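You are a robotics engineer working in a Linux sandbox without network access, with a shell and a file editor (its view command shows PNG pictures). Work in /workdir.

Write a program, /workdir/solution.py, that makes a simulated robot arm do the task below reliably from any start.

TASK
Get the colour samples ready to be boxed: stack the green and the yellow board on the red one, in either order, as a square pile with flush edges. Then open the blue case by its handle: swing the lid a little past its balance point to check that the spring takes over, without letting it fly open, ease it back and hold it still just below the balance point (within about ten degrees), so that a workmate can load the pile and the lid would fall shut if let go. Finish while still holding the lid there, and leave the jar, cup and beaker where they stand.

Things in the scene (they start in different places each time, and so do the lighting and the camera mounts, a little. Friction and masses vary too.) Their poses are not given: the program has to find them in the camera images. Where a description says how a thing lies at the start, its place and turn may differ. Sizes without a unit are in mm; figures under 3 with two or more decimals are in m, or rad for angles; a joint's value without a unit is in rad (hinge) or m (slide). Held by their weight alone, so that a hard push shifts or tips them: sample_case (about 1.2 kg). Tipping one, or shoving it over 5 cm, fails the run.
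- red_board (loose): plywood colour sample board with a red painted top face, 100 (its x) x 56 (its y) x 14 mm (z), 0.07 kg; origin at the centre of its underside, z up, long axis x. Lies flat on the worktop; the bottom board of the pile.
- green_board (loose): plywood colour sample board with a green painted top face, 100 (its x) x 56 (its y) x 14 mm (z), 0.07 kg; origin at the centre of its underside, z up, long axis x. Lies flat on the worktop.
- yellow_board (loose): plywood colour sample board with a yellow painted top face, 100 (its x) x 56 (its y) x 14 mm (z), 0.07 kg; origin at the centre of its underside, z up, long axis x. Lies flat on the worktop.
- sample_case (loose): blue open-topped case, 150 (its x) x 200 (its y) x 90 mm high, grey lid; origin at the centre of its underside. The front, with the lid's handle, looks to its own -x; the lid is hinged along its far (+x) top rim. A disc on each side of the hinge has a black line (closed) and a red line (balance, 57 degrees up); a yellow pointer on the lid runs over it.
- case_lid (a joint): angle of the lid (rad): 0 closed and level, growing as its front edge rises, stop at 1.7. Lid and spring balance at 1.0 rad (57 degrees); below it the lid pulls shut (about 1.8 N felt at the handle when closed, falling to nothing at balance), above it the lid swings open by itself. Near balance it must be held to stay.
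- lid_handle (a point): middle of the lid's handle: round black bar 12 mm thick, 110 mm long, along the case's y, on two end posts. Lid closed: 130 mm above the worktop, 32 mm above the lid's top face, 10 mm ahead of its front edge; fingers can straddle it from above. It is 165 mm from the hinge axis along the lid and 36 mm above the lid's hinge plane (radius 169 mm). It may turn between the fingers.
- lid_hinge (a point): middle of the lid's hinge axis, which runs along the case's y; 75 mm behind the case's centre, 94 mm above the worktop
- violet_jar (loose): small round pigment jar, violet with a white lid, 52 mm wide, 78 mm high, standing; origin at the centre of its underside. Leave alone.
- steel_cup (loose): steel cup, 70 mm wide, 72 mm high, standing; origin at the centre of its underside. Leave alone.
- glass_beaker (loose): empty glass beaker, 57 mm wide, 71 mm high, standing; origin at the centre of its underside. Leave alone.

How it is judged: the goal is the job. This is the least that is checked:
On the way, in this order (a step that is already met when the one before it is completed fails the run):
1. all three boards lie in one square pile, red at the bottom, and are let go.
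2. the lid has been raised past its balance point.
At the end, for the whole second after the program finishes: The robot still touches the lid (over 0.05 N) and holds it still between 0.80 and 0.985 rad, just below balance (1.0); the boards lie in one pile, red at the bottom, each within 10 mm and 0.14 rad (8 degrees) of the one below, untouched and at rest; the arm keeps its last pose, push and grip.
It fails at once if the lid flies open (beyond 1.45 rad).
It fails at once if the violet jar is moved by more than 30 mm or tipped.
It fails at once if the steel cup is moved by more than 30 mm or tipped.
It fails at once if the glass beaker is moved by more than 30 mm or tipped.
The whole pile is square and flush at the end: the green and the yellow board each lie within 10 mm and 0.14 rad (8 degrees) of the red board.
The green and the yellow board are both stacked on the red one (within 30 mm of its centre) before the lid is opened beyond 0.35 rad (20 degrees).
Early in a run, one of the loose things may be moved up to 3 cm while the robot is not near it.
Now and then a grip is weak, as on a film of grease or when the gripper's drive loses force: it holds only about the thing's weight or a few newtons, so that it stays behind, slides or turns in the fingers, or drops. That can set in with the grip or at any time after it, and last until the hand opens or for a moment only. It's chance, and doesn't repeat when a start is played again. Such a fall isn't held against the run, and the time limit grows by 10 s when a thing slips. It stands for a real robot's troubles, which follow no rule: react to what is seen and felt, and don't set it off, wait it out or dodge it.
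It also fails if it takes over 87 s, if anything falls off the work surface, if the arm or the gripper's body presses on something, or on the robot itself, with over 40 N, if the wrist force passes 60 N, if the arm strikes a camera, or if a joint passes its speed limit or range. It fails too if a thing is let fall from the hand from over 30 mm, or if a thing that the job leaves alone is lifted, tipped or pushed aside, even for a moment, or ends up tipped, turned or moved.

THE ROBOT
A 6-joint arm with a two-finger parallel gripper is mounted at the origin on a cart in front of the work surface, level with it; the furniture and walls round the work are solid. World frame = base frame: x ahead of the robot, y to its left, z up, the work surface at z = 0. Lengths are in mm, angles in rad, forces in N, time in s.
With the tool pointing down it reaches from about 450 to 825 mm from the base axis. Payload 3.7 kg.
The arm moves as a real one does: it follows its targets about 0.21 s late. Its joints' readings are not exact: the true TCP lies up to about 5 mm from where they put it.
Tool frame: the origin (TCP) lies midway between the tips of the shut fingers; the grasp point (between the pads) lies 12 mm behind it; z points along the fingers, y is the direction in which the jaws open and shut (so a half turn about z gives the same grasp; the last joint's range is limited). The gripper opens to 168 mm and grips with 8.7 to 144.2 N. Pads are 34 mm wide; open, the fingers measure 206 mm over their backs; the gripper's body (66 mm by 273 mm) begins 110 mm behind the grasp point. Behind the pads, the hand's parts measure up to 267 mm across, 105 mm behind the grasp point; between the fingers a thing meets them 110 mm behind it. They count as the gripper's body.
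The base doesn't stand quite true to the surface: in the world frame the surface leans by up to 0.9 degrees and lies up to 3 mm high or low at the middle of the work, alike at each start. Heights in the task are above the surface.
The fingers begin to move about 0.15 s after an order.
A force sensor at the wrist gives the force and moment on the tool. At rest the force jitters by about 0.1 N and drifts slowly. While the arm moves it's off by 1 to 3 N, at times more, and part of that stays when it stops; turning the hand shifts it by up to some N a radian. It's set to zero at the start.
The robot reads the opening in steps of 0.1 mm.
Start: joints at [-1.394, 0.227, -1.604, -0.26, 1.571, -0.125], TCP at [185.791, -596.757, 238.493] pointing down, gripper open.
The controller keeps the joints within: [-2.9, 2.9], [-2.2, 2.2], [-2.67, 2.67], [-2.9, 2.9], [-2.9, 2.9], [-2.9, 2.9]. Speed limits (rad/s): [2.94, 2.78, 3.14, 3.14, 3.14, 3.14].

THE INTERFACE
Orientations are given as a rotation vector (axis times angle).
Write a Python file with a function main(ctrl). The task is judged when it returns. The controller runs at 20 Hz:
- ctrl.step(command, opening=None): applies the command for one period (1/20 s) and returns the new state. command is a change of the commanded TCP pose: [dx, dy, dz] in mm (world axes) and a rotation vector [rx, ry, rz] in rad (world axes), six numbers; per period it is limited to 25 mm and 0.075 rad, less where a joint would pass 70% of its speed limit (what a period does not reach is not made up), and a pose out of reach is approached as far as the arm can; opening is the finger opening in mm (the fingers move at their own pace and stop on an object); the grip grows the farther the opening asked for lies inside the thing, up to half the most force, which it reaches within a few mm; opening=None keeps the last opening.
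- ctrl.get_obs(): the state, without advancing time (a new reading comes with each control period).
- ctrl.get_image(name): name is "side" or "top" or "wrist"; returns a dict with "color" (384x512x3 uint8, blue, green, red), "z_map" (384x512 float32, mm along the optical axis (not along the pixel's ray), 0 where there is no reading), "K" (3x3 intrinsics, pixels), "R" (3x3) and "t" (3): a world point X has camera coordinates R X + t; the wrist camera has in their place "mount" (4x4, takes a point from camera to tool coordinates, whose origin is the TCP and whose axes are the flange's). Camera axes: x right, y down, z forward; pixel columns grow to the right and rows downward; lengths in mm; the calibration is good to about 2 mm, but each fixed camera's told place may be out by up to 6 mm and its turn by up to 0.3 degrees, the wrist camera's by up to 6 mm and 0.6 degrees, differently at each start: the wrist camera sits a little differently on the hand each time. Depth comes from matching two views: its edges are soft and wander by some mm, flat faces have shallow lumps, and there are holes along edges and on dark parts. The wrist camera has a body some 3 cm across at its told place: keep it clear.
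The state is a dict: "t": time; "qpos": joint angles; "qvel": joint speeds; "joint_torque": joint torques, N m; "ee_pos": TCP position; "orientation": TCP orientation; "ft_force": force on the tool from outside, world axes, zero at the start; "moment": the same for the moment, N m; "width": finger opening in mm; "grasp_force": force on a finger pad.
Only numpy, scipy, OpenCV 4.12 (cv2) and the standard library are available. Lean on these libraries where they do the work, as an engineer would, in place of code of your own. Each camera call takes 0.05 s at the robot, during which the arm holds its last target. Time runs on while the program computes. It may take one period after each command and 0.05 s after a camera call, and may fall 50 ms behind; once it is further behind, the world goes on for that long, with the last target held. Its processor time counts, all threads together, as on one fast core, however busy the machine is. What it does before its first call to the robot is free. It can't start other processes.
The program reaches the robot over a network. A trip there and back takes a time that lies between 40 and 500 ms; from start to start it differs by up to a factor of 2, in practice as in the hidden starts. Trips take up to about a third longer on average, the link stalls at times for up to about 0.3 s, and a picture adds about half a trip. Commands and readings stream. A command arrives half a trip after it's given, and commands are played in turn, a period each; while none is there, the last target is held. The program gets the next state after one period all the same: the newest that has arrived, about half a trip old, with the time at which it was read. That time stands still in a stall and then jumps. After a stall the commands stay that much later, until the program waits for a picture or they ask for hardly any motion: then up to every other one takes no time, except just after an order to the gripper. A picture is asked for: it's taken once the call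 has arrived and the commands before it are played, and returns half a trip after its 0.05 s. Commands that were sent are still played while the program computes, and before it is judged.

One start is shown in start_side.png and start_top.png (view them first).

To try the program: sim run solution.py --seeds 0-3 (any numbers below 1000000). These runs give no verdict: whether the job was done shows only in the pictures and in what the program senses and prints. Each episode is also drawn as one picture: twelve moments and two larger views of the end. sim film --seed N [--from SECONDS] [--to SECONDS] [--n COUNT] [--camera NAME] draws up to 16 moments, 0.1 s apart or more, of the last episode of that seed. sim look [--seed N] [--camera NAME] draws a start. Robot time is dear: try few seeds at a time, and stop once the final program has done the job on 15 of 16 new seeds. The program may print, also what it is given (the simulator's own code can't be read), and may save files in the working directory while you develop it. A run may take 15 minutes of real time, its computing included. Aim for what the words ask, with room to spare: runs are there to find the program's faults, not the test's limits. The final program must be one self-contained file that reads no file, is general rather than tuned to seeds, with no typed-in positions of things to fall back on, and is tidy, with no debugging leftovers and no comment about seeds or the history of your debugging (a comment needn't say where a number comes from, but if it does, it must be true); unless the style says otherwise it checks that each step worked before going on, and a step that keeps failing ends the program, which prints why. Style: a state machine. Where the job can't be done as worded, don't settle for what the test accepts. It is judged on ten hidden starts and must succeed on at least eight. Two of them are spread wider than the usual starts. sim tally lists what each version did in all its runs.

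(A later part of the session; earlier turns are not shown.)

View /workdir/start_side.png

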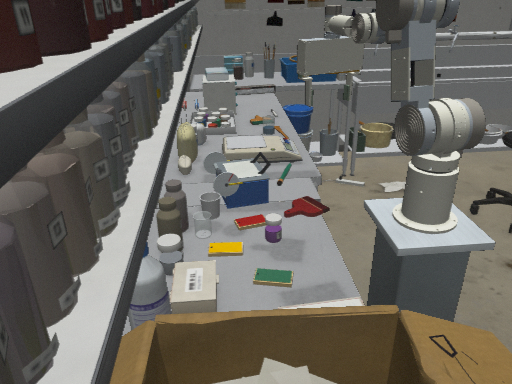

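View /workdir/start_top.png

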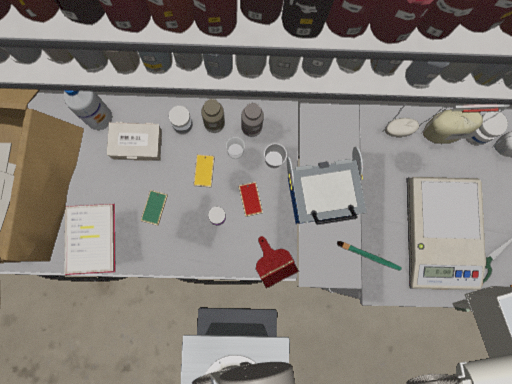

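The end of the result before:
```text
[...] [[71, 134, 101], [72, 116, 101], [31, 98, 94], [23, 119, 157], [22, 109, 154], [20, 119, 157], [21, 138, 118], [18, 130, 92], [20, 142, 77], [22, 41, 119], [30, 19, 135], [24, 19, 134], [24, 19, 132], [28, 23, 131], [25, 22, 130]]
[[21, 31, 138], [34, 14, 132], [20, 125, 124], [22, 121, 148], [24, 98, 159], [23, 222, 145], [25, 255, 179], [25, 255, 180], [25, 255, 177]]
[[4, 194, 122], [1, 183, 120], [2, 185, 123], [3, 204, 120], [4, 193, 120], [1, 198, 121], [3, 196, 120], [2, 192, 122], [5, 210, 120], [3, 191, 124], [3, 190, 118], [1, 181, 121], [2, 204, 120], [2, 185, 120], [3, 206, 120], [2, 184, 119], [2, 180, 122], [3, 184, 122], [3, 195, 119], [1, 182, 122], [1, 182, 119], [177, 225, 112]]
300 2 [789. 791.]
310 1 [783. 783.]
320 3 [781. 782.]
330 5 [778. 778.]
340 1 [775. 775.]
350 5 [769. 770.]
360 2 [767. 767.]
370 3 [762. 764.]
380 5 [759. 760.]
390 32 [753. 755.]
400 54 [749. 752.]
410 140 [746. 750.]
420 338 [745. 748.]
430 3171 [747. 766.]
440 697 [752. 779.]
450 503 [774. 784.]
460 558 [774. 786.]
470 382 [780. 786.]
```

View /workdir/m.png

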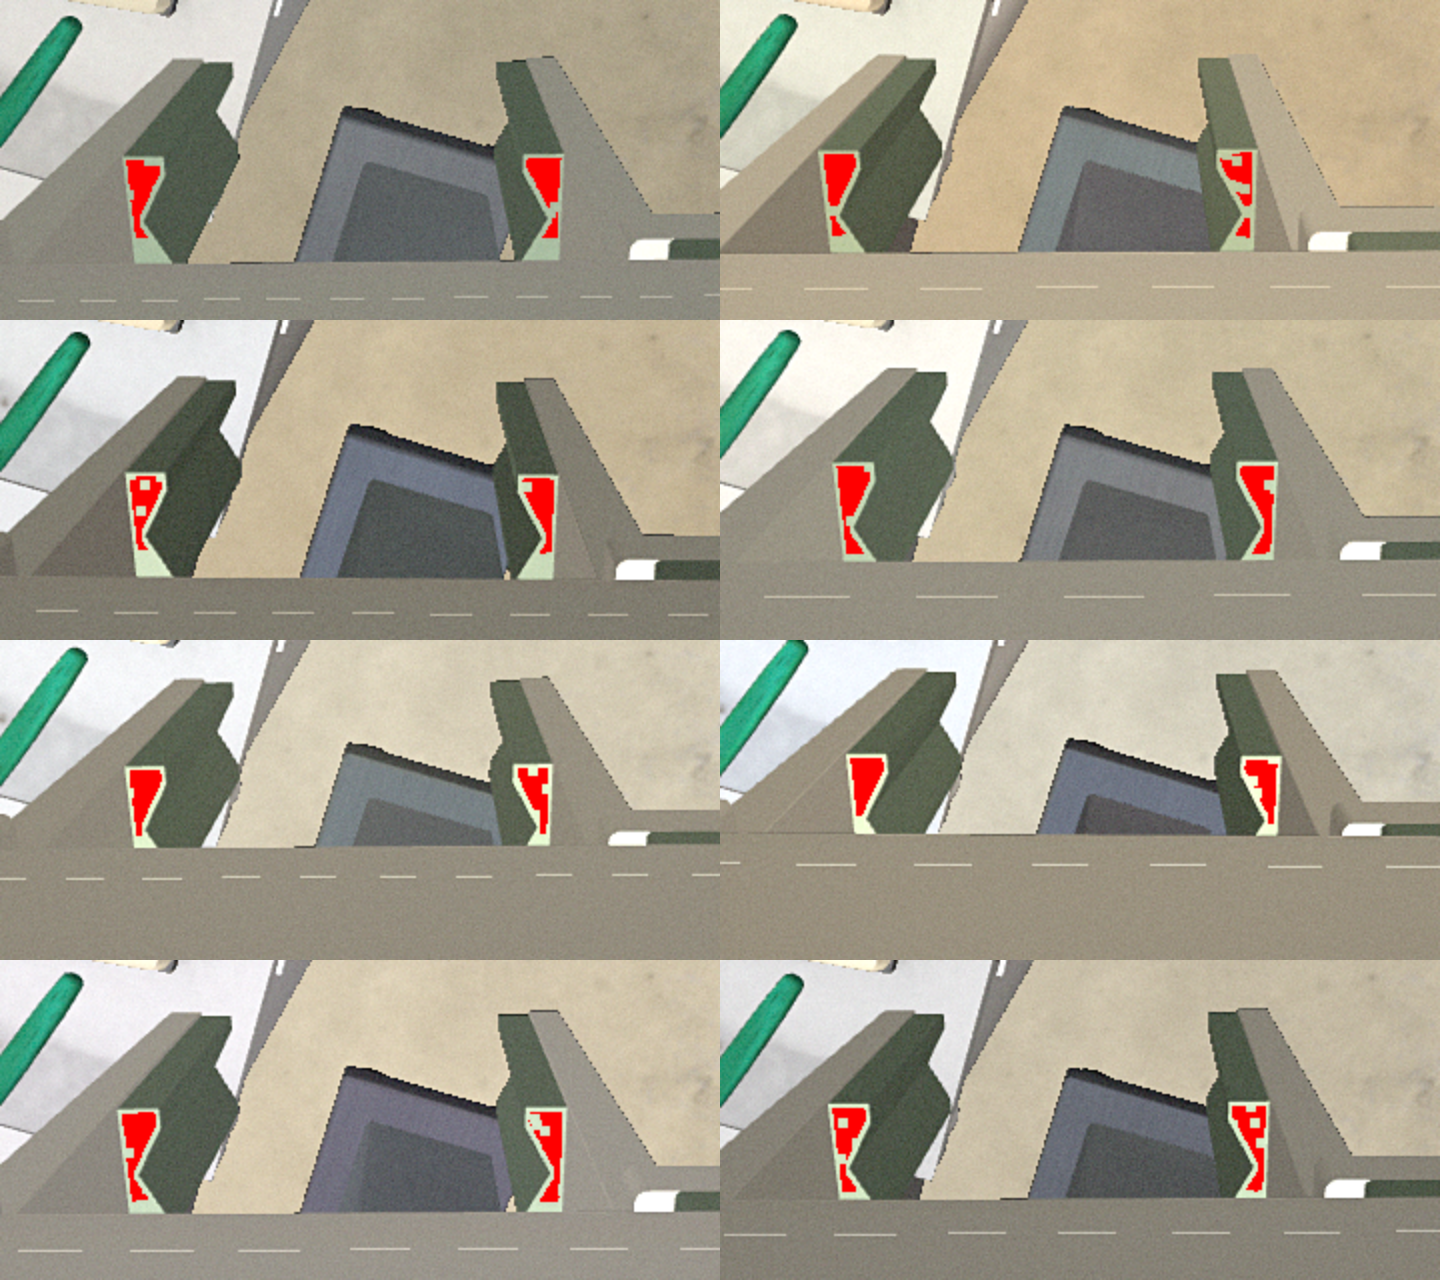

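```bash
cd /workdir; cat > solution.py <<'E'
"""Stack the green and yellow boards on the red one, then hold the case's lid just below balance.

A state machine (class Job) on top of a small motion layer (Arm) and the camera routines.
All work is done in the bench frame: the world frame turned and lifted so that the worktop is
z = 0. A hand pose is [x, y, z, yaw, roll]: the TCP, the heading of the tool's x axis, and the
tool's turn about that axis away from pointing straight down. Units: mm, rad, N, s.
"""
from collections import Counter, namedtuple

import cv2
import numpy as np
from scipy.optimize import least_squares
from scipy.spatial.transform import Rotation

cv2.setNumThreads(1)

PERIOD = 0.05
MAX_TRIES = 5

# Boards
BOARD = np.array([100.0, 56.0])
PAINT = np.array([94.0, 50.0])      # the painted face, inside its plywood rim
THICK = 14.0
PAINT_HSV = {"red": (0, 9, 110), "green": (73, 14, 70), "yellow": (26, 6, 165)}  # hue, +-, least S
FLUSH_MM, FLUSH_RAD = 4.0, 0.05

# Case
LID_SIZE, LID_TOP = np.array([150.0, 200.0]), 98.0
BAR_THICK, BAR_LENGTH = 12.0, 110.0
BAR_AHEAD, BAR_ABOVE_LID = 90.0, 32.0       # of the case's centre; of the lid's top face
BAR_FROM_HINGE = np.array([165.0, 36.0])    # along the lid, above the hinge plane
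DISC_TOP = 148.0
PAST_BALANCE = (1.13, 1.19, 1.25)           # lid angles at which the spring is tried
BELOW_BALANCE = (0.905, 0.86)               # lid angles at which it is held

# Hand
PAD_HALF, FINGER_THICK = 17.0, 19.0
PAD_END = np.array([15.3, 0.0, -63.5])      # front edge of the pads' pale rear faces, tool frame
BODY_HALF, BODY_FROM, BODY_TO = np.array([33.0, 137.0]), 117.0, 265.0
LOOK_OPENING, LOOK_HEIGHT = 104.0, 100.0
JAW_PLAY = 11.0                             # opening beyond a board's size on the way in and out
BOARD_SQUEEZE, BAR_SQUEEZE = 1.0, 0.8       # light grips, which give way before anything is forced
BAR_DEPTH = 17.0                            # bar's axis behind the fingertips
BAR_PLAY = 7.0                              # slack given to the bar to see where the lid pulls
NEAREST_REACH = 425.0
SHELF_MARGIN = 30.0

Board = namedtuple("Board", "centre yaw normal")    # centre of the top face
Grasp = namedtuple("Grasp", "pose span turn")       # turn: the hand's yaw less the board's
Handle = namedtuple("Handle", "centre yaw")         # yaw: heading of the case's x axis


class Failure(Exception):
    """The job cannot go on."""


# ---------------------------------------------------------------- geometry

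def rot2(angle):
    c, s = np.cos(angle), np.sin(angle)
    return np.array([[c, -s], [s, c]])


def heading(angle):
    return np.array([np.cos(angle), np.sin(angle)])


def wrap_half(angle):
    """The angle, give or take half turns, that is nearest to zero."""
    return (angle + np.pi / 2) % np.pi - np.pi / 2


def tool_rotation(pose):
    return Rotation.from_euler("ZX", [pose[3], np.pi + pose[4]])


def box_distance(points, half):
    """Signed distance of 2-D points from a rectangle centred on the origin."""
    d = np.abs(points) - half
    return np.linalg.norm(np.maximum(d, 0), axis=-1) + np.minimum(d.max(axis=-1), 0)


def fit_plane(points, bands):
    """Coefficients of z = a x + b y + c, refitted to the points within each band in turn."""
    a = np.c_[points[:, :2], np.ones(len(points))]
    coef = np.array([0.0, 0.0, np.median(points[:, 2])])
    for band in bands:
        near = np.abs(points[:, 2] - a @ coef) < band
        if near.sum() > 10:
            coef = np.linalg.lstsq(a[near], points[near, 2], rcond=None)[0]
    return coef


def plane_normal(coef):
    n = np.array([-coef[0], -coef[1], 1.0])
    return n / np.linalg.norm(n)


def bounding_rectangle(xy):
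    """Centre, (long, short) sides and heading of the long side of the least rectangle round xy."""
    centre, (a, b), degrees = cv2.minAreaRect(xy.astype(np.float32))
    yaw = np.radians(degrees) + (np.pi / 2 if a < b else 0.0)
    return np.array(centre), np.array([max(a, b), min(a, b)]), wrap_half(yaw)


# ---------------------------------------------------------------- pictures

def grow(mask, pixels):
    return cv2.dilate(mask.astype(np.uint8), np.ones((2 * pixels + 1,) * 2, np.uint8)) > 0


def shrink(mask, pixels):
    return ~grow(~mask, pixels)


def regions(mask, least):
    """Masks of the connected regions with at least so many pixels, the largest first."""
    count, labels, stats, _ = cv2.connectedComponentsWithStats(mask.astype(np.uint8), connectivity=4)
    areas = stats[:, cv2.CC_STAT_AREA]
    return [labels == i for i in sorted(range(1, count), key=lambda i: -areas[i]) if areas[i] >= least]


class View:
    """A picture with a ray and a 3-D point for every pixel, given the camera's pose in some frame."""

    def __init__(self, image, rotation, origin):
        k = image["K"]
        self.depth = image["z_map"]
        v, u = np.indices(self.depth.shape, dtype=np.float32)
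        rays = np.dstack([(u - k[0, 2]) / k[0, 0], (v - k[1, 2]) / k[1, 1], np.ones_like(u)])
        self.rays = (rays.reshape(-1, 3) @ rotation.T).reshape(rays.shape)
        self.origin = origin
        self.points = origin + self.rays * self.depth[..., None]
        self.valid = self.depth > 0
        self.colour = cv2.GaussianBlur(image["color"], (3, 3), 0)
        self.hsv = cv2.cvtColor(self.colour, cv2.COLOR_BGR2HSV)

    def on_plane(self, mask, coef):
        """Where the masked pixels' rays meet the plane z = a x + b y + c."""
        rays, n = self.rays[mask], np.array([-coef[0], -coef[1], 1.0])
        return self.origin + rays * ((coef[2] - n @ self.origin) / (rays @ n))[:, None]

    def paint(self, name):
        hue, spread, saturation = PAINT_HSV[name]
        off = np.abs((self.hsv[..., 0].astype(np.int16) - hue + 90) % 180 - 90)
        return (off <= spread) & (self.hsv[..., 1] >= saturation) & (self.hsv[..., 2] >= 40)


def find_bench(view):
    """Rotation and origin of the bench frame, from an overhead view in the world frame."""
    p = view.points[view.valid][::5]
    p = p[(p[:, 0] > 350) & (p[:, 0] < 825) & (np.abs(p[:, 1]) < 500) & (np.abs(p[:, 2]) < 30)]
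    coef = fit_plane(p, (15, 8, 5, 4))
    return Rotation.align_vectors([plane_normal(coef)], [[0, 0, 1]])[0], np.array([0, 0, coef[2]])


def find_shelf(view):
    """Front edge (x) and underside (z) of what overhangs the far side of the bench."""
    p = view.points[view.valid]
    p = p[(p[:, 0] > 600) & (np.abs(p[:, 1]) < 450) & (p[:, 2] > 330) & (p[:, 2] < 560)]
    if len(p) < 200:
        return np.inf, np.inf
    front = np.percentile(p[:, 0], 2)
    return front, np.percentile(p[p[:, 0] < front + 20, 2], 10) - 20


def spot_board(view, name):
    """Rough pose of a board in an overhead view: the patch of its paint that best has its size."""
    best, least = None, 30.0
    for region in regions(view.paint(name), 150):
        heights = view.points[region & view.valid, 2]
        if len(heights) == 0 or not -5 < np.median(heights) < 4 * THICK:
            continue
        z = THICK * max(1, round(np.median(heights) / THICK))
        centre, size, yaw = bounding_rectangle(view.on_plane(region, (0, 0, z))[:, :2])
        misfit = np.abs(size - PAINT).sum()
        if misfit < least and np.hypot(*centre) < 900:
            best, least = Board(np.r_[centre, z], yaw, np.array([0, 0, 1.0])), misfit
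    return best


def spot_case(view):
    """Rough pose of the handle in an overhead view, from the outline of the shut lid."""
    z = view.points[..., 2]
    level = view.valid & (z > LID_TOP - 13) & (z < DISC_TOP)
    level = grow(shrink(shrink(grow(level, 1), 1), 7), 7)
    best, least = None, 60.0
    for region in regions(level, 1500):
        centre, size, across = bounding_rectangle(view.on_plane(region, (0, 0, LID_TOP))[:, :2])
        misfit = np.abs(size - LID_SIZE[::-1]).sum()
        if misfit < least and np.hypot(*centre) < 950:
            yaw = wrap_half(across + np.pi / 2)
            best = Handle(np.r_[centre - BAR_AHEAD * heading(yaw), LID_TOP + BAR_ABOVE_LID], yaw)
            least = misfit
    return best


def mount_error(view, opening):
    """How far the pads' rear faces appear from their place, in a wrist view in the tool frame."""
    p, (blue, green, red) = view.points, cv2.split(view.colour.astype(np.float32))
    near = (view.valid & (np.abs(p[..., 2] - PAD_END[2]) < 14) & (np.abs(p[..., 0] - 8) < 18)
            & (np.abs(np.abs(p[..., 1]) - opening / 2 - 5) < 16) & (green > 1.01 * red) & (green > 1.1 * blue))
    if near.sum() < 200:
        return None
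    level, _ = cv2.threshold(green[near].astype(np.uint8), 0, 255, cv2.THRESH_OTSU)
    pale = grow(shrink(near & (green > level), 1), 1)
    faces = []
    for side in (-1, 1):
        face = pale & (side * p[..., 1] > 0)
        core = shrink(face, 2)
        if core.sum() < 40:
            return None
        faces.append([np.percentile(p[face, 0], 97), np.median(p[face, 1]), np.median(p[core, 2])])
    error = np.mean(faces, axis=0) - PAD_END
    return error if np.abs(error).max() < 9 and abs(faces[0][2] - faces[1][2]) < 3 else None


def measure_board(view, name, near=None):
    """Pose of a board in a wrist view: a rectangle fitted to the unhidden edges of its paint.

    Without `near`, a pose to start from, most of the board has to be in sight.
    """
    nearest = cv2.erode(np.where(view.valid, view.depth, np.float32(1e4)), np.ones((13, 13), np.uint8))
    frame = np.ones(view.depth.shape, bool)
    frame[3:-3, 3:-3] = False
    for region in regions(view.paint(name), 500)[:4]:
        core = shrink(region, 5) & view.valid
        if core.sum() < 100:
            continue
        plane = fit_plane(view.points[core][::3], (25, 6, 2.5))
        if near is not None:
            plane = np.array([0, 0, np.median(view.points[core, 2])])
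        outline = max(cv2.findContours(region.astype(np.uint8), cv2.RETR_EXTERNAL, cv2.CHAIN_APPROX_NONE)[0],
                      key=len)[:, 0]
        outline = (outline[:, 1], outline[:, 0])
        edge = view.on_plane(outline, plane)
        edge_depth = (edge[:, 2] - view.origin[2]) / view.rays[outline][:, 2]
        clear = (nearest[outline] > edge_depth - 12) & ~frame[outline]

        normal, middle = plane_normal(plane), edge.mean(axis=0)
        lean = Rotation.align_vectors([normal], [[0, 0, 1]])[0]
        flat = lean.inv().apply(edge - middle)[:, :2]
        centre, size, yaw = bounding_rectangle(flat)
        if size[0] > PAINT[0] + 10 or size[1] > PAINT[1] + 10 or clear.sum() < 60:
            continue
        if near is not None:
            yaw = near.yaw + wrap_half(2 * (yaw - near.yaw)) / 2
        elif size[0] < 0.7 * PAINT[0]:
            continue
        fit = fit_rectangle(flat, clear, yaw)
        if fit is not None:
            axis = lean.apply(np.r_[heading(fit[2]), 0])
            return Board(middle + lean.apply([fit[0], fit[1], 0]), wrap_half(np.arctan2(axis[1], axis[0])), normal)
    return None


def fit_rectangle(outline, clear, yaw):
    """(x, y, yaw) of the painted face, or None if the clear part of its outline doesn't fix it."""
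    def misses(q, points):
        return box_distance((points - q[:2]) @ rot2(q[2]), PAINT / 2)

    local, points = outline @ rot2(yaw), outline[clear]
    low, high = local.min(axis=0) + PAINT / 2, local.max(axis=0) - PAINT / 2
    starts = [np.r_[rot2(yaw) @ [x, y], yaw] for x in (low[0], high[0]) for y in (low[1], high[1])]
    start = min(starts, key=lambda q: np.minimum(np.abs(misses(q, points)), 3).sum())
    q = least_squares(misses, start, args=(points,), loss="cauchy", f_scale=0.7, x_scale=[1, 1, 0.02]).x
    on_edge = np.abs(misses(q, points)) < 1.5
    d = np.abs((points[on_edge] - q[:2]) @ rot2(q[2])) - PAINT / 2
    on_ends = int((d[:, 0] > d[:, 1]).sum())
    good = on_edge.mean() > 0.7 and min(on_ends, len(d) - on_ends) >= 20 and misses(q, outline).max() < 4
    return q if good else None


def measure_handle(view, rough):
    """Pose of the shut lid's handle in a wrist view: the middle line of the black bar."""
    p = view.points
    local = (p[..., :2] - rough.centre[:2]) @ rot2(rough.yaw)
    lid = view.valid & (box_distance(local - [BAR_AHEAD, 0], LID_SIZE / 2) < -15) & (np.abs(p[..., 2] - LID_TOP) < 15)
    if lid.sum() < 3000:
        return None
    height = np.median(p[lid, 2]) + BAR_ABOVE_LID
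    raised = view.valid & (np.abs(p[..., 2] - height) < 14)
    black = (view.hsv[..., 2] < 0.27 * np.percentile(view.hsv[..., 2][lid], 75)) & grow(raised, 5)
    xy = view.on_plane(black, (0, 0, height))[:, :2]
    centre, yaw = rough.centre[:2], rough.yaw
    for reach in (50, 16, 10):
        local = (xy - centre) @ rot2(yaw)
        local = local[(np.abs(local[:, 0]) < reach) & (np.abs(local[:, 1]) < BAR_LENGTH)]
        if len(local) < 400:
            return None
        ends = np.percentile(local[:, 1], [0.5, 99.5])
        middle = local[np.abs(local[:, 1] - ends.mean()) < 38]
        if len(middle) < 250:
            return None
        dx, dy, x0, y0 = cv2.fitLine(middle.astype(np.float32), cv2.DIST_HUBER, 4, 0.01, 0.001).ravel()
        centre = centre + rot2(yaw) @ [x0 + dx / dy * (ends.mean() - y0), ends.mean()]
        yaw -= np.arctan(dx / dy)
    fits = abs(ends[1] - ends[0] - BAR_LENGTH - 5) < 14 and abs(yaw - rough.yaw) < 0.3
    return Handle(np.r_[centre, height], yaw) if fits else None


def bar_offset(view):
    """Where the bar lies across the jaws (tool y), in a wrist view in the tool frame."""
    everywhere = np.ones(view.depth.shape, bool)
    p = view.on_plane(everywhere, (0, 0, -BAR_DEPTH)).reshape(view.points.shape)
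    window = (p[..., 0] > PAD_HALF + 7) & (p[..., 0] < 44) & (np.abs(p[..., 1]) < 22)
    value = view.hsv[..., 2]
    y, value = p[window, 1], value[window].astype(float)
    places = np.arange(-9, 9.1, 0.25)
    contrast = []
    for place in places:
        d = y - place
        inside = value[np.abs(d) < BAR_THICK / 2 - 1].mean()
        flanks = [value[(side * d > BAR_THICK / 2) & (side * d < BAR_THICK / 2 + 2)].mean() for side in (-1, 1)]
        contrast.append(np.sqrt(flanks[0] * flanks[1]) / (inside + 1))
    return places[np.argmax(contrast)] if max(contrast) > 1.25 else None


# ---------------------------------------------------------------- clearance

class HeightMap:
    """Height of whatever stands on the bench, and the room that leaves for the hand."""
    CELL, LOW, SHAPE = 4.0, np.array([250.0, -750.0]), (175, 350)

    def __init__(self):
        self.height = np.zeros(self.SHAPE)
        self.xy = self.LOW + self.CELL * (np.stack(np.indices(self.SHAPE), axis=-1) + 0.5)
        self.thin_parts = np.zeros((0, 3))

    def update(self, points, noise):
        """Overwrite the cells in which points were seen."""
        cells = np.floor((points[:, :2] - self.LOW) / self.CELL).astype(int)
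        keep = np.all((cells >= 0) & (cells < self.SHAPE), axis=1) & (points[:, 2] < 260)
        seen = np.full(self.SHAPE, -np.inf)
        np.maximum.at(seen, tuple(cells[keep].T), points[keep, 2])
        self.height = np.where(np.isfinite(seen), np.where(seen > noise, seen, 0.0), self.height)

    def mark_case(self, handle):
        """Add the handle and the hinge discs, which are too thin to show well in depth."""
        bar = [(0, y, handle.centre[2] + BAR_THICK / 2) for y in np.linspace(-60, 60, 13)]
        discs = [(BAR_FROM_HINGE[0] + x, y, DISC_TOP) for x in np.linspace(-40, 40, 9) for y in (-107, 107)]
        parts = np.array(bar + discs)
        self.thin_parts = np.c_[handle.centre[:2] + parts[:, :2] @ rot2(handle.yaw).T, parts[:, 2]]

    def under(self, board):
        return box_distance((self.xy - board.centre[:2]) @ rot2(board.yaw), BOARD / 2) < 6

    def remove(self, board):
        self.height[self.under(board) & (self.height < board.centre[2] + 20)] = 0

    def obstacles(self, without=None):
        there = self.height > 0
        if without is not None:
            there &= ~(self.under(without) & (self.height < without.centre[2] + 20))
        return np.r_[np.c_[self.xy[there], self.height[there]], self.thin_parts]

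    @staticmethod
    def gaps(obstacles, pose, opening):
        """For the obstacles near an upright hand: height, place in its frame, gap to fingers and body."""
        near = obstacles[np.abs(obstacles[:, :2] - pose[:2]).max(axis=1) < 165]
        local = (near[:, :2] - pose[:2]) @ rot2(pose[3])
        fingers = box_distance(np.abs(local) - [0, (opening + FINGER_THICK) / 2], [PAD_HALF, FINGER_THICK / 2])
        return near[:, 2], local, fingers, box_distance(local, BODY_HALF)

    def room(self, obstacles, pose, opening):
        """Least sideways gap between the hand and anything that reaches up to it."""
        z, _, fingers, body = self.gaps(obstacles, pose, opening)
        return min(fingers[z > pose[2] - 1].min(initial=99), body[z > pose[2] + BODY_FROM - 3].min(initial=99))

    def safe_height(self, start, end, opening, load=None):
        """Least TCP height for going straight between two poses; load: half sizes of what is held."""
        obstacles, height = self.obstacles(), 0.0
        steps = 2 + int(np.linalg.norm(end[:2] - start[:2]) / 18 + abs(end[3] - start[3]) / 0.15)
        for pose in np.linspace(start, end, steps):
            z, local, fingers, body = self.gaps(obstacles, pose, opening)
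            low = fingers < 12 if load is None else (fingers < 12) | (box_distance(local, load) < 12)
            tall = np.where(z > 2.6 * THICK, np.maximum(z, 80), z)   # thin rims read too low in depth
            height = max(height, tall[low].max(initial=0) + 18, z[body < 15].max(initial=0) + 15 - BODY_FROM)
        return height


# ---------------------------------------------------------------- motion

class Arm:
    """Streams smooth moves in the bench frame and keeps track of the commanded pose."""

    def __init__(self, ctrl, bench_rotation, bench_origin):
        self.ctrl, self.rotation, self.origin = ctrl, bench_rotation, bench_origin
        self.obs = ctrl.get_obs()
        self.opening = self.obs["width"]
        self.resync()

    def resync(self):
        """Take the measured pose for the commanded one."""
        self.sent = (np.array(self.obs["ee_pos"]), Rotation.from_rotvec(self.obs["orientation"]))
        self.pose = self.measured()

    def frame(self):
        """Measured rotation and origin of the tool."""
        back = self.rotation.inv()
        return back * Rotation.from_rotvec(self.obs["orientation"]), back.apply(self.obs["ee_pos"] - self.origin)

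    def measured(self):
        rotation, position = self.frame()
        yaw, _, roll = (rotation * Rotation.from_euler("X", np.pi)).as_euler("ZYX")
        return np.r_[position, yaw, roll]

    def force(self):
        return self.rotation.inv().apply(self.obs["ft_force"])

    def send(self, pose):
        position = self.origin + self.rotation.apply(pose[:3])
        rotation = self.rotation * tool_rotation(pose)
        command = np.r_[position - self.sent[0], (rotation * self.sent[1].inv()).as_rotvec()]
        self.obs = self.ctrl.step(command, self.opening)
        self.sent, self.pose = (position, rotation), np.array(pose, float)

    def wait(self, seconds, until=None):
        """Hold the pose; True as soon as `until` holds."""
        for _ in range(round(seconds / PERIOD)):
            self.send(self.pose)
            if until is not None and until():
                return True
        return False

    def follow(self, path, seconds, stop=None):
        """Ease along path(0..1); False if `stop` ended it early."""
        for s in np.linspace(0, 1, int(np.ceil(seconds / PERIOD)) + 1)[1:]:
            self.send(path(s * s * (3 - 2 * s)))
            if stop is not None and stop():
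                return False
        return True

    def move(self, goal, speed=280.0, stop=None):
        start, change = self.pose, np.asarray(goal) - self.pose
        distance, turn = np.linalg.norm(change[:3]), np.linalg.norm(change[3:])
        if distance < 0.05 and turn < 1e-3:
            return True
        seconds = max(distance / speed, turn / 0.9, np.sqrt(distance / 220), np.sqrt(turn), 0.15)
        return self.follow(lambda s: start + s * change, seconds, stop)

    def move_z(self, z, speed=280.0, stop=None):
        return self.move(np.r_[self.pose[:2], z, self.pose[3:]], speed, stop)

    def settle(self, tolerance=3.0):
        """Wait until the arm is at rest on its target."""
        def error():
            return np.linalg.norm(self.obs["ee_pos"] - self.sent[0])

        def arrived():
            return error() < tolerance and np.abs(self.obs["qvel"]).max() < 0.012

        self.wait(0.2)
        if self.wait(1.2, arrived) or self.wait(1.0, lambda: error() < 5):
            return
        goal = self.pose
        self.resync()
        self.move(goal, speed=100.0)
        if not self.wait(1.5, lambda: error() < 5):
            raise Failure(f"the arm cannot reach {goal.round(1)}")

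    def set_jaws(self, opening):
        self.opening = opening
        if not self.wait(2.0, lambda: abs(self.obs["width"] - opening) < 1.0):
            raise Failure(f"the fingers do not reach an opening of {opening:.0f} mm")

    def grip(self, size, squeeze):
        """Close on a thing of the given size; False if there is none between the fingers."""
        self.opening = size - squeeze
        self.wait(1.6, lambda: self.obs["grasp_force"] > 3 and self.obs["width"] < size + 1)
        self.wait(0.2)
        return not self.empty() and abs(self.obs["width"] - size) < 3

    def empty(self):
        return self.obs["grasp_force"] < 0.2 and self.obs["width"] < self.opening + 0.4

    def picture(self, camera):
        image = self.ctrl.get_image(camera)
        self.obs = self.ctrl.get_obs()
        return image


# ---------------------------------------------------------------- the job

class Job:
    """Each state is a method that does one step, checks it and returns the next state."""

    def __init__(self, ctrl):
        self.ctrl = ctrl
        self.arm = self.park = self.shelf = None
        self.map = HeightMap()
        self.mount_error = None
        self.boards = {}            # last known poses
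        self.pile = ["red"]         # from the bottom up
        self.current = None         # the board being dealt with
        self.grasp = self.set_down_pose = None
        self.handle = self.hinge = None
        self.lid_angle = self.lid_roll = 0.0
        self.spring_seen = False
        self.tries = Counter()

    def run(self):
        state = self.survey
        while state is not None:
            state = state()

    def retry(self, why, state):
        """Go on with `state`, unless this has gone wrong too often."""
        self.tries[why] += 1
        if self.tries[why] >= MAX_TRIES:
            raise Failure(f"{why} ({MAX_TRIES} times)")
        self.say(f"{why}; trying again")
        return state

    def say(self, text):
        print(f"{self.ctrl.get_obs()['t']:5.1f} s: {text}")

    # ---- looking and travelling

    def tool_view(self, image):
        shift = 0.0 if self.mount_error is None else self.mount_error
        return View(image, image["mount"][:3, :3], image["mount"][:3, 3] - shift)

    def wrist_view(self):
        """A wrist picture in the bench frame; the first ones also correct the camera's mount."""
        image = self.arm.picture("wrist")
        if self.mount_error is None:
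            self.mount_error = mount_error(self.tool_view(image), self.arm.obs["width"])
            if self.mount_error is None:
                return None
        rotation, position = self.arm.frame()
        mount = image["mount"]
        return View(image, rotation.as_matrix() @ mount[:3, :3],
                    position + rotation.apply(mount[:3, 3] - self.mount_error))

    def look_over(self, board):
        """Hover over a board with the hand empty, take a picture and bring the map up to date."""
        arm = self.arm
        pose = self.within_reach(np.r_[board.centre[:2] - 15 * heading(board.yaw), LOOK_HEIGHT, board.yaw, 0])
        pose[2] = max(LOOK_HEIGHT, self.map.safe_height(pose, pose, LOOK_OPENING))
        self.travel(self.off_shelf(pose), LOOK_OPENING)
        arm.settle()
        arm.set_jaws(LOOK_OPENING)
        view = self.wrist_view()
        if view is not None:
            hand = arm.measured()
            along = (view.points[..., :2] - hand[:2]) @ heading(hand[3])
            own = view.valid & (view.points[..., 2] > hand[2] - 10) & (np.abs(along) < 45)
            self.map.update(view.points[view.valid & ~grow(own, 6)], noise=7)
        return view

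    @staticmethod
    def within_reach(pose):
        return np.r_[pose[:2] * max(1.0, NEAREST_REACH / np.hypot(*pose[:2])), pose[2:]]

    def off_shelf(self, pose):
        """The pose, drawn back as far as needed if the hand would be up by the shelf."""
        front, underside = self.shelf
        if pose[2] + BODY_TO < underside - 10:
            return pose
        return np.r_[min(pose[0], front - np.hypot(*BODY_HALF) - 20), pose[1:]]

    def travel(self, goal, opening):
        """Up, across and down with the hand empty, changing the opening on the way across."""
        arm = self.arm
        span = max(opening, arm.opening)
        height = max(goal[2], LOOK_HEIGHT)
        for _ in range(2):
            start = self.off_shelf(np.r_[arm.pose[:2], max(height, arm.pose[2]), arm.pose[3:]])
            end = self.off_shelf(np.r_[goal[:2], height, goal[3:]])
            if np.linalg.norm(end[:2] - start[:2]) > 40:
                height = max(height, self.map.safe_height(start, end, span))
        start[2], end[2] = max(start[2], height), height
        arm.move_z(max(arm.pose[2], LOOK_HEIGHT))
        arm.move(self.off_shelf(start))
        arm.opening = opening
        arm.move(self.off_shelf(end))
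        arm.move(np.r_[arm.pose[:2], goal[2:]])
        arm.move(goal)

    def pressing(self, limit):
        """A test for the force on the tool having changed by more than `limit` from now."""
        zero = self.arm.force()
        return lambda: np.linalg.norm(self.arm.force() - zero) > limit

    def descend(self, z):
        """Go down to height z, the last bit slowly; False, with the push taken off, if something is met."""
        arm = self.arm
        met = self.pressing(9.0)
        if arm.move_z(min(z + 8, arm.pose[2]), 150.0, met) and arm.move_z(z, 14.0, met) and not arm.wait(0.45, met):
            return True
        arm.move_z(arm.measured()[2] + 0.5)
        return False

    # ---- states: finding things

    def survey(self):
        """Find the bench, the shelf, the loose boards and the case from above, the arm out of the way."""
        if self.arm is None:
            image = self.ctrl.get_image("top")
            self.arm = Arm(self.ctrl, *find_bench(View(image, image["R"].T, -image["R"].T @ image["t"])))
            self.park = np.r_[self.arm.pose[:4], 0]
        else:
            self.travel(self.park, LOOK_OPENING)
            self.arm.settle()
            image = self.arm.picture("top")
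        back = self.arm.rotation.inv()
        view = View(image, back.as_matrix() @ image["R"].T, back.apply(-image["R"].T @ image["t"] - self.arm.origin))
        self.shelf = find_shelf(view)
        self.map.update(view.points[view.valid & (view.points[..., 0] > 330)], noise=20)
        self.handle = spot_case(view)
        if self.handle is None:
            return self.retry("the shut case is not to be seen", self.survey)
        self.map.mark_case(self.handle)
        for name in PAINT_HSV:
            board = spot_board(view, name)
            if board is not None and (name not in self.pile or name not in self.boards):
                self.boards[name] = board
            elif name not in self.boards:
                return self.retry(f"the {name} board is not to be seen", self.survey)
        return self.inspect_base if self.current is None else self.next_step

    def inspect_base(self):
        """Look at the red board and what stands round it."""
        view = self.look_over(self.boards["red"])
        if view is None:
            return self.retry("the finger pads are not to be seen", self.inspect_base)
        board = measure_board(view, "red")
        if board is None:
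            del self.boards["red"]
            return self.retry("the red board is not where it was seen", self.survey)
        self.boards["red"] = board
        return self.next_step

    def next_step(self):
        loose = [name for name in PAINT_HSV if name not in self.pile]
        if not loose:
            return self.find_handle
        if self.current not in loose:
            base = self.boards["red"].centre
            self.current = min(loose, key=lambda name: np.linalg.norm(self.boards[name].centre - base))
        return self.inspect_board

    # ---- states: stacking

    def inspect_board(self):
        """Look at the current board: it is either flush on the pile or has to be picked up."""
        name, expected = self.current, self.boards[self.current]
        view = self.look_over(expected)
        board = measure_board(view, name)
        if board is None:
            return self.retry(f"the {name} board is not where it was expected", self.survey)
        self.boards[name] = board
        if self.on_pile(view, board):
            self.pile.append(name)
            return self.next_step
        if np.linalg.norm(board.centre[:2] - expected.centre[:2]) > 40:
            return self.retry(f"the {name} board has moved", self.inspect_board)
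        return self.pick

    def on_pile(self, view, board):
        below = self.boards[self.pile[-1]]
        shift = max(np.linalg.norm(board.centre[:2] - self.boards[name].centre[:2]) for name in self.pile)
        turn = max(abs(wrap_half(board.yaw - self.boards[name].yaw)) for name in self.pile)
        if shift > BOARD[0] / 2 or abs(board.centre[2] - below.centre[2] - THICK) > 4:
            return False
        around = view.valid & (np.linalg.norm(view.points[..., :2] - board.centre[:2], axis=-1) < 65)
        around &= view.points[..., 2] > THICK - 4
        showing = any(shrink(view.paint(name) & around, 1).sum() > 150 for name in self.pile)
        self.say(f"the {self.current} board lies on the pile, {shift:.1f} mm and {np.degrees(turn):.1f} degrees off")
        return shift < FLUSH_MM and turn < FLUSH_RAD and not showing

    def plan_grasp(self, board, target):
        """The grasp that leaves the hand most room, both at the board and at the pile."""
        obstacles = self.map.obstacles(without=board)
        ends = [(board, 0.0), (target, THICK)]
        end_turn = -np.pi / 2 if board.yaw + target.yaw > -0.6 else np.pi / 2
        best, best_score = None, -np.inf
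        for span, turn, shifts in ((BOARD[1], 0.0, (0, -10, 10, -20, 20)), (BOARD[0], end_turn, (0, -9, 9))):
            for shift in shifts:
                for bite in (9.5, 6.5):
                    poses = [np.r_[b.centre[:2] + shift * heading(b.yaw + turn), max(b.centre[2] + lift - bite, 3.5),
                                   b.yaw + turn, 0] for b, lift in ends]
                    room = min(self.map.room(obstacles, pose, span + JAW_PLAY) for pose in poses)
                    score = min(room, 7) - 0.12 * abs(shift) - (9.5 - bite) - (2 if turn else 0)
                    if room > -1 and score > best_score:
                        best, best_score = Grasp(poses[0], span, turn), score
        return best

    def pick(self):
        arm, board = self.arm, self.boards[self.current]
        self.grasp = grasp = self.plan_grasp(board, self.boards[self.pile[-1]])
        if grasp is None:
            return self.retry(f"there is no room to grip the {self.current} board", self.inspect_board)
        arm.opening = grasp.span + JAW_PLAY
        above = np.r_[grasp.pose[:2], arm.pose[2], grasp.pose[3:]]
        above[2] = np.clip(self.map.safe_height(arm.pose, above, LOOK_OPENING), grasp.pose[2] + 50, arm.pose[2])
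        arm.move(above)
        arm.settle(1.8)
        arm.set_jaws(grasp.span + JAW_PLAY)
        if not self.descend(grasp.pose[2]):
            return self.retry(f"the fingers met something by the {self.current} board", self.inspect_board)
        arm.settle(1.5)
        if not arm.grip(grasp.span, BOARD_SQUEEZE):
            arm.set_jaws(grasp.span + JAW_PLAY)
            return self.retry(f"the grip on the {self.current} board missed", self.inspect_board)
        self.map.remove(board)
        return self.carry

    def load(self):
        """Half sizes, along and across the hand, of a box round the held board."""
        return (BOARD[::-1] if self.grasp.turn else BOARD) / 2 + [10, 0]

    def carry_to(self, goal):
        """Carry the board low, round tall things rather than over them; False if it slips out."""
        arm, start = self.arm, self.arm.pose
        side = rot2(np.pi / 2) @ (goal[:2] - start[:2]) / max(np.linalg.norm(goal[:2] - start[:2]), 1)
        routes = []
        for detour in (0, 50, -50, 100, -100, 150, -150):
            via = (start + goal) / 2 + np.r_[detour * side, 0, 0, 0]
            if detour and not NEAREST_REACH < via[0] < self.shelf[0] - 100:
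                continue
            legs = [via, goal] if detour else [goal]
            height = max(self.map.safe_height(a, b, self.grasp.span, self.load())
                         for a, b in zip([start] + legs, legs))
            height = max(height, goal[2], start[2])
            routes.append((height + 0.2 * abs(detour), height, legs))
            if height < goal[2] + 15:
                break
        _, height, legs = min(routes, key=lambda route: route[0])
        return (arm.move_z(height, 120.0, arm.empty) and not arm.wait(0.15, arm.empty)
                and all(arm.move(np.r_[leg[:2], height, leg[3:]], 200.0, arm.empty) for leg in legs))

    def carry(self):
        """Bring the board to just short of the pile, where the camera sees both, and line it up."""
        arm, name = self.arm, self.pile[-1]
        target = self.boards[name]
        yaw = target.yaw + self.grasp.turn
        for short, above in ((45, 24), (85, 40)):
            pose = np.r_[target.centre[:2] - short * heading(yaw), target.centre[2] + above, yaw, 0]
            if not self.carry_to(self.within_reach(pose)):
                return self.recover_slip
            arm.settle()
            view = self.wrist_view()
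            held, seen = measure_board(view, self.current), measure_board(view, name, near=target)
            if arm.empty():
                return self.recover_slip
            if held is not None and seen is not None:
                self.follow_pile(seen)
                self.set_down_pose = self.pose_to_set_down(held, seen)
                return self.place
        self.set_down_pose = self.grasp.pose + [0, 0, 1.5, 0, 0]
        return self.retry("the held board and the pile are not both to be seen", self.put_back)

    def follow_pile(self, top):
        """Shift the known poses of the pile's boards to where its top board is now seen."""
        old = self.boards[self.pile[-1]]
        for name in self.pile:
            board = self.boards[name]
            self.boards[name] = board._replace(centre=board.centre + top.centre - old.centre,
                                               yaw=board.yaw + wrap_half(top.yaw - old.yaw))

    def pose_to_set_down(self, held, target):
        """The hand pose that has the held board squarely over the target, its lowest corner just clear."""
        hand = self.arm.measured()
        turn = wrap_half(target.yaw - held.yaw)
        middle = held.centre - held.normal * THICK / 2
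        sag = np.abs(held.normal[:2] @ rot2(held.yaw)) @ BOARD / 2
        lowest = held.centre[2] - THICK * held.normal[2] - sag
        return np.r_[target.centre[:2] - rot2(turn) @ (middle[:2] - hand[:2]),
                     hand[2] + target.centre[2] - lowest + 0.3, hand[3] + turn, 0]

    def set_down(self):
        """Lower the held board at set_down_pose and let go; False if it slips out on the way there."""
        arm, pose = self.arm, self.set_down_pose
        height = max(arm.pose[2], pose[2] + 12)
        if not self.carry_to(np.r_[pose[:2], height, pose[3:]]):
            return False
        arm.settle(1.5)
        self.descend(pose[2])
        arm.settle(1.2)
        arm.set_jaws(self.grasp.span + JAW_PLAY)
        return True

    def place(self):
        if not self.set_down():
            return self.recover_slip
        self.boards[self.current] = self.boards[self.pile[-1]]
        self.tries["set down"] += 1
        if self.tries["set down"] > 2 + MAX_TRIES:
            raise Failure(f"the {self.current} board does not stay flush on the pile")
        return self.inspect_board

    def put_back(self):
        return self.survey if self.set_down() else self.recover_slip

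    def recover_slip(self):
        """The board has left the fingers: look for it under the hand."""
        hand = self.arm.measured()
        self.arm.move(np.r_[hand[:2], self.arm.pose[2], hand[3], 0])
        self.arm.opening = self.grasp.span + JAW_PLAY
        self.boards[self.current] = Board(np.r_[hand[:2], THICK], wrap_half(hand[3] - self.grasp.turn), None)
        return self.retry(f"the {self.current} board slipped", self.inspect_board)

    # ---- states: the lid

    def find_handle(self):
        arm, rough = self.arm, self.handle
        yaw = rough.yaw - np.pi / 2
        pose = np.r_[rough.centre[:2] - 25 * heading(yaw), rough.centre[2] + 60, yaw, 0]
        self.travel(self.off_shelf(self.within_reach(pose)), LOOK_OPENING)
        arm.settle()
        handle = measure_handle(self.wrist_view(), rough)
        if handle is None:
            return self.retry("the handle is not where it was seen", self.survey)
        self.handle = handle
        if np.linalg.norm(handle.centre - rough.centre) > 20:
            return self.retry("the case has moved", self.find_handle)
        self.hinge = handle.centre + np.r_[BAR_FROM_HINGE[0] * heading(handle.yaw), -BAR_FROM_HINGE[1]]
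        self.lid_angle, self.lid_roll = 0.0, self.choose_roll()
        return self.grip_handle

    def lid_pose(self, angle, roll=None):
        """The hand pose that holds the bar at this lid angle.

        The hand leans back as the lid rises: its body then stays clear of the shelf, and near
        balance the jaws stand across the bar's path, so that it cannot get away.
        """
        roll = (self.lid_roll if roll is None else roll) * min(angle / BELOW_BALANCE[-1], 1.0)
        ahead, up = rot2(angle) @ BAR_FROM_HINGE
        bar = self.hinge + np.r_[-ahead * heading(self.handle.yaw), up]
        tips = bar + BAR_DEPTH * np.r_[np.sin(roll) * heading(self.handle.yaw), -np.cos(roll)]
        return np.r_[tips, self.handle.yaw - np.pi / 2, roll]

    def choose_roll(self):
        """The least lean that keeps the hand's body off the shelf over the whole swing."""
        corners = [(x, y, -z) for x in (-BODY_HALF[0], BODY_HALF[0]) for y in (-BODY_HALF[1], BODY_HALF[1])
                   for z in (BODY_FROM, BODY_TO)]
        for roll in np.arange(0.35, 1.01, 0.05):
            poses = [self.lid_pose(angle, roll) for angle in np.linspace(0.3, PAST_BALANCE[-1], 8)]
            reach = max((pose[0] + tool_rotation(pose).apply(corners)[:, 0]).max() for pose in poses)
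            if reach < self.shelf[0] - SHELF_MARGIN / 2:
                return roll
        raise Failure("the case stands too near the shelf to open it")

    def grip_handle(self):
        arm, pose = self.arm, self.lid_pose(0.0)
        arm.opening = BAR_THICK + 24
        arm.move(pose + [0, 0, 40, 0, 0])
        arm.settle(1.8)
        arm.set_jaws(BAR_THICK + 24)
        if self.descend(pose[2]):
            arm.settle(1.2)
            if arm.grip(BAR_THICK, BAR_SQUEEZE):
                return self.swing_open
        return self.retry("the grip on the handle missed", self.leave_handle)

    def leave_handle(self):
        """Back off from the shut lid for a new start."""
        arm = self.arm
        arm.set_jaws(BAR_THICK + 24)
        arm.move(self.off_shelf(np.r_[arm.pose[:2], max(arm.pose[2], self.handle.centre[2] + 60), arm.pose[3:]]))
        return self.find_handle

    def swing_to(self, angle, speed):
        """Lead the bar along its arc; False if it slips out or the lid resists."""
        arm, start = self.arm, self.lid_angle
        jammed = self.pressing(22.0)

        def path(s):
            self.lid_angle = start + s * (angle - start)
            return self.lid_pose(self.lid_angle)

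        if not arm.follow(path, 0.4 + abs(angle - start) / speed, lambda: arm.empty() or jammed()):
            return False
        arm.settle(1.5)
        return not arm.empty()

    def recover_lid(self):
        """After a swing that went wrong: lower the lid if it is still held, and start afresh."""
        if not self.arm.empty() and not self.swing_to(0.0, 0.3) and not self.arm.empty():
            raise Failure("the lid is jammed")
        self.spring_seen = False
        return self.retry("the handle slipped or the lid resisted", self.leave_handle)

    def lid_pull(self):
        """Give the bar some slack and see how far it moves by itself (positive: opening), then grip it again."""
        arm = self.arm
        before = bar_offset(self.tool_view(arm.picture("wrist")))
        arm.set_jaws(BAR_THICK + BAR_PLAY)
        arm.wait(0.6)
        after = bar_offset(self.tool_view(arm.picture("wrist")))
        arm.grip(BAR_THICK, BAR_SQUEEZE)
        return 0.0 if before is None or after is None else before - after

    def swing_open(self):
        """Swing past balance, a little farther each time until the spring is seen to take over."""
        for angle in PAST_BALANCE:
            if not self.swing_to(angle, 0.3):
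                return self.recover_lid
            pull = self.lid_pull()
            self.say(f"at {angle:.2f} rad the slack lid moves {pull:+.1f} mm")
            if pull > BAR_PLAY / 5:
                self.spring_seen = True
                break
        return self.ease_back

    def ease_back(self):
        """Come back below balance and check that the lid now pulls shut."""
        for angle in BELOW_BALANCE:
            if not self.swing_to(angle, 0.2):
                return self.recover_lid
            pull = self.lid_pull()
            self.say(f"at {angle:.2f} rad the slack lid moves {pull:+.1f} mm")
            if pull < -BAR_PLAY / 5:
                return self.hold
        raise Failure("the lid is held, but was not seen to pull shut")

    def hold(self):
        self.arm.wait(0.6)
        if self.arm.empty():
            return self.recover_lid
        if not self.spring_seen:
            raise Failure("the lid is held below balance, but the spring was not seen to take over beyond it")
        self.say(f"done: the boards are stacked and the lid is held at {self.lid_angle:.2f} rad")
        return None


def main(ctrl):
    try:
        Job(ctrl).run()
    except Failure as why:
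        print(f"stopped: {why}")
E
cat > t1.py <<'E'
import pickle,glob,time,numpy as np,cv2
from solution import *
import solution as S
np.set_printoptions(precision=2,suppress=True)
for f in sorted(glob.glob('d/start*')):
    D=pickle.load(open(f,'rb'));im=D['top'];t=time.process_time()
    R,o=find_bench(View(im,im['R'].T,-im['R'].T@im['t']));b=R.inv()
    v=View(im,b.as_matrix()@im['R'].T,b.apply(-im['R'].T@im['t']-o))
    print(np.degrees(R.as_rotvec()),o[2].round(1),np.array(find_shelf(v)),spot_case(v))
    for n in PAINT_HSV:
        B=spot_board(v,n);print('  ',n,B and (B.centre,round(B.yaw,2)),end='')
    print(time.process_time()-t)
    w=D['w80'];print('   ',mount_error(View(w,w['mount'][:3,:3],w['mount'][:3,3]),80))
L,I=pickle.load(open('d/p1.pk','rb'))
im=I['top'][0];R,o=find_bench(View(im,im['R'].T,-im['R'].T@im['t']));b=R.inv()
v=View(im,b.as_matrix()@im['R'].T,b.apply(-im['R'].T@im['t']-o));H=spot_case(v);print(H)
w=I['b1'][0];e=mount_error(View(w,w['mount'][:3,:3],w['mount'][:3,3]),80);print(e)
br=S.bounding_rectangle
def br2(x):
    r=br(x);print('   size',r[1],end='');return r
S.bounding_rectangle=br2
for k in('b0','b1','b2','b3','case0','case1','case2'):
    w,ob=I[k];Rt=b*Rotation.from_rotvec(ob['orientation']);p=b.apply(ob['ee_pos']-o)
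    t=time.process_time();v=View(w,Rt.as_matrix()@w['mount'][:3,:3],p+Rt.apply(w['mount'][:3,3]-e))
    if k[0]=='b':
        for n in PAINT_HSV:print(k,n,measure_board(v,n))
    else:
        print(k,measure_handle(v,H))
    l=(v.points[...,:2]-H.centre[:2])@rot2(H.yaw);m=v.valid&(abs(l[...,0]-165)<60)&(abs(abs(l[...,1])-105)<15)&(v.points[...,2]<180)
    if m.any():print('disc',np.percentile(v.points[m,2],[95,99,100]))
    print(time.process_time()-t)
E
python3 t1.py
```

```text
[ 0.8  -0.07  0.  ] -7.3 [754.75 393.23] Handle(centre=array([ 524.56, -272.96,  130.  ]), yaw=np.float64(-0.28494838294244484))
   red (array([460.37,  28.12,  14.  ]), np.float64(0.0))   green (array([621.68,  64.  ,  14.  ]), np.float64(-0.77))   yellow (array([487.16, 188.91,  14.  ]), np.float64(-0.34))0.18193243000000003
    [-4.03  1.35 -2.54]
[0.94 0.06 0.  ] 2.8 [743.52 385.3 ] Handle(centre=array([ 463.38, -202.39,  130.  ]), yaw=np.float64(0.1783394312797535))
   red (array([464.31,  57.34,  14.  ]), np.float64(-0.01))   green (array([563.57, 257.14,  14.  ]), np.float64(0.07))   yellow (array([541.62, 155.78,  14.  ]), np.float64(0.25))0.13405526
    [-2.98 -4.39 -2.08]
[ 0.89 -0.3   0.  ] -9.4 [757.86 393.83] Handle(centre=array([ 500.06, -281.65,  130.  ]), yaw=np.float64(-0.17540684151114228))
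   red (array([474.9, 115. ,  14. ]), np.float64(-0.17))   green (array([673.19, 173.72,  14.  ]), np.float64(-0.51))   yellow (array([543.85, 278.27,  14.  ]), np.float64(0.56))0.11345022999999999
    [-4.66  0.53 -0.37]
[0.51 0.03 0.  ] 2.0 [749.37 388.95] Handle(centre=array([ 452.44, -338.15,  130.  ]), yaw=np.float64(-0.06975977369991693))
   red (array([528.05, -31.85,  14.  ]), np.float64(-0.01))   green (array([581.43, 238.84,  14.  ]), np.float64(0.02))   yellow (array([442.31, 241.51,  14.  ]), np.float64(0.55))0.12503916999999998
    [-0.53 -0.26 -3.3 ]
[ 0.8  -0.11  0.  ] -7.7 [747.09 391.  ] Handle(centre=array([ 533.2 , -255.31,  130.  ]), yaw=np.float64(-0.07391443815849463))
   red (array([585.45, -14.4 ,  14.  ]), np.float64(-0.07))   green (array([444.31, 173.56,  14.  ]), np.float64(-0.16))   yellow (array([620.84, 157.87,  14.  ]), np.float64(-0.01))0.14162242999999997
    [ 0.62 -0.26  3.53]
[ 0.68 -0.01  0.  ] -8.2 [749.74 392.2 ] Handle(centre=array([ 485.45, -247.9 ,  130.  ]), yaw=np.float64(-0.33545203722249006))
   red (array([514.49, -14.03,  14.  ]), np.float64(-0.42))   green (array([591.59, 292.16,  14.  ]), np.float64(-0.4))   yellow (array([447.49, 202.63,  14.  ]), np.float64(0.59))0.11284706
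    [3.39 1.04 2.41]
[ 0.49 -0.44  0.  ] -2.0 [750.25 385.55] Handle(centre=array([ 481.18, -302.34,  130.  ]), yaw=np.float64(-0.22899084106602707))
   red (array([582.07, -44.88,  14.  ]), np.float64(-0.36))   green (array([575.04, 171.2 ,  14.  ]), np.float64(0.26))   yellow (array([508.  , 290.42,  14.  ]), np.float64(0.9))0.11178662999999966
    [-1.03  1.46 -5.48]
[ 0.63 -0.28  0.  ] -4.7 [747.61 387.9 ] Handle(centre=array([ 482.65, -209.94,  130.  ]), yaw=np.float64(-0.2207937643888176))
   red (array([532.33,  -9.16,  14.  ]), np.float64(-0.01))   green (array([396.23, 205.57,  14.  ]), np.float64(-0.66))   yellow (array([630.59, 176.96,  14.  ]), np.float64(0.57))0.11234629000000007
    [-1.56 -1.98 -1.74]
Handle(centre=array([ 463.38, -202.39,  130.  ]), yaw=np.float64(0.1783394312797535))
[-3.04 -4.34 -2.1 ]
   size [115.47  95.99]   size [88.85 49.18]b0 red Board(centre=array([469.56,  52.6 ,  11.47]), yaw=np.float64(-0.012187159213494558), normal=array([ 0.  , -0.01,  1.  ]))
   size [92.3  48.46]b0 green None
   size [93.76 50.16]b0 yellow Board(centre=array([547.69, 149.76,  11.8 ]), yaw=np.float64(0.23984358564281183), normal=array([-0.  , -0.01,  1.  ]))
disc [123.11 127.76 130.06]
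0.0982001699999997
   size [54.99 27.63]b1 red None
   size [92.36 48.84]b1 green None
   size [93.74 50.09]b1 yellow Board(centre=array([547.82, 149.  ,  10.7 ]), yaw=np.float64(0.24043786515790977), normal=array([-0.,  0.,  1.]))
disc [ 7.21 26.44 51.96]
0.09538208000000026
   size [69.94 49.37]b2 red Board(centre=array([470.27,  50.93,  11.16]), yaw=np.float64(-0.00529072122527996), normal=array([-0.01, -0.  ,  1.  ]))
   size [92.55 48.87]b2 green None
   size [93.78 50.05]b2 yellow Board(centre=array([547.82, 148.95,  11.47]), yaw=np.float64(0.2377981755579972), normal=array([-0.01, -0.  ,  1.  ]))
disc [ 5.68 16.88 54.7 ]
0.11161144999999983
   size [93.26 50.13]b3 red Board(centre=array([469.55,  51.01,   9.2 ]), yaw=np.float64(-0.011937651403547633), normal=array([ 0., -0.,  1.]))
   size [68.25 48.9 ]b3 green Board(centre=array([562.65, 232.23,   9.63]), yaw=np.float64(0.0683770916700217), normal=array([-0., -0.,  1.]))
   size [93.6  50.03]b3 yellow Board(centre=array([547.28, 149.03,   9.56]), yaw=np.float64(0.23940958760840414), normal=array([-0., -0.,  1.]))
0.10958517999999984
case0 Handle(centre=array([ 476.07, -206.81,  130.7 ]), yaw=np.float64(0.15452622649813552))
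disc [129.45 135.03 138.52]
0.09800747000000021
case1 Handle(centre=array([ 475.96, -207.99,  130.89]), yaw=np.float64(0.15715443367575777))
disc [124.3  134.1  137.25]
0.09934039000000006
case2 Handle(centre=array([ 476.2 , -208.3 ,  131.09]), yaw=np.float64(0.12970950854564567))
disc [120.97 128.66 140.36]
0.1234942499999998
```

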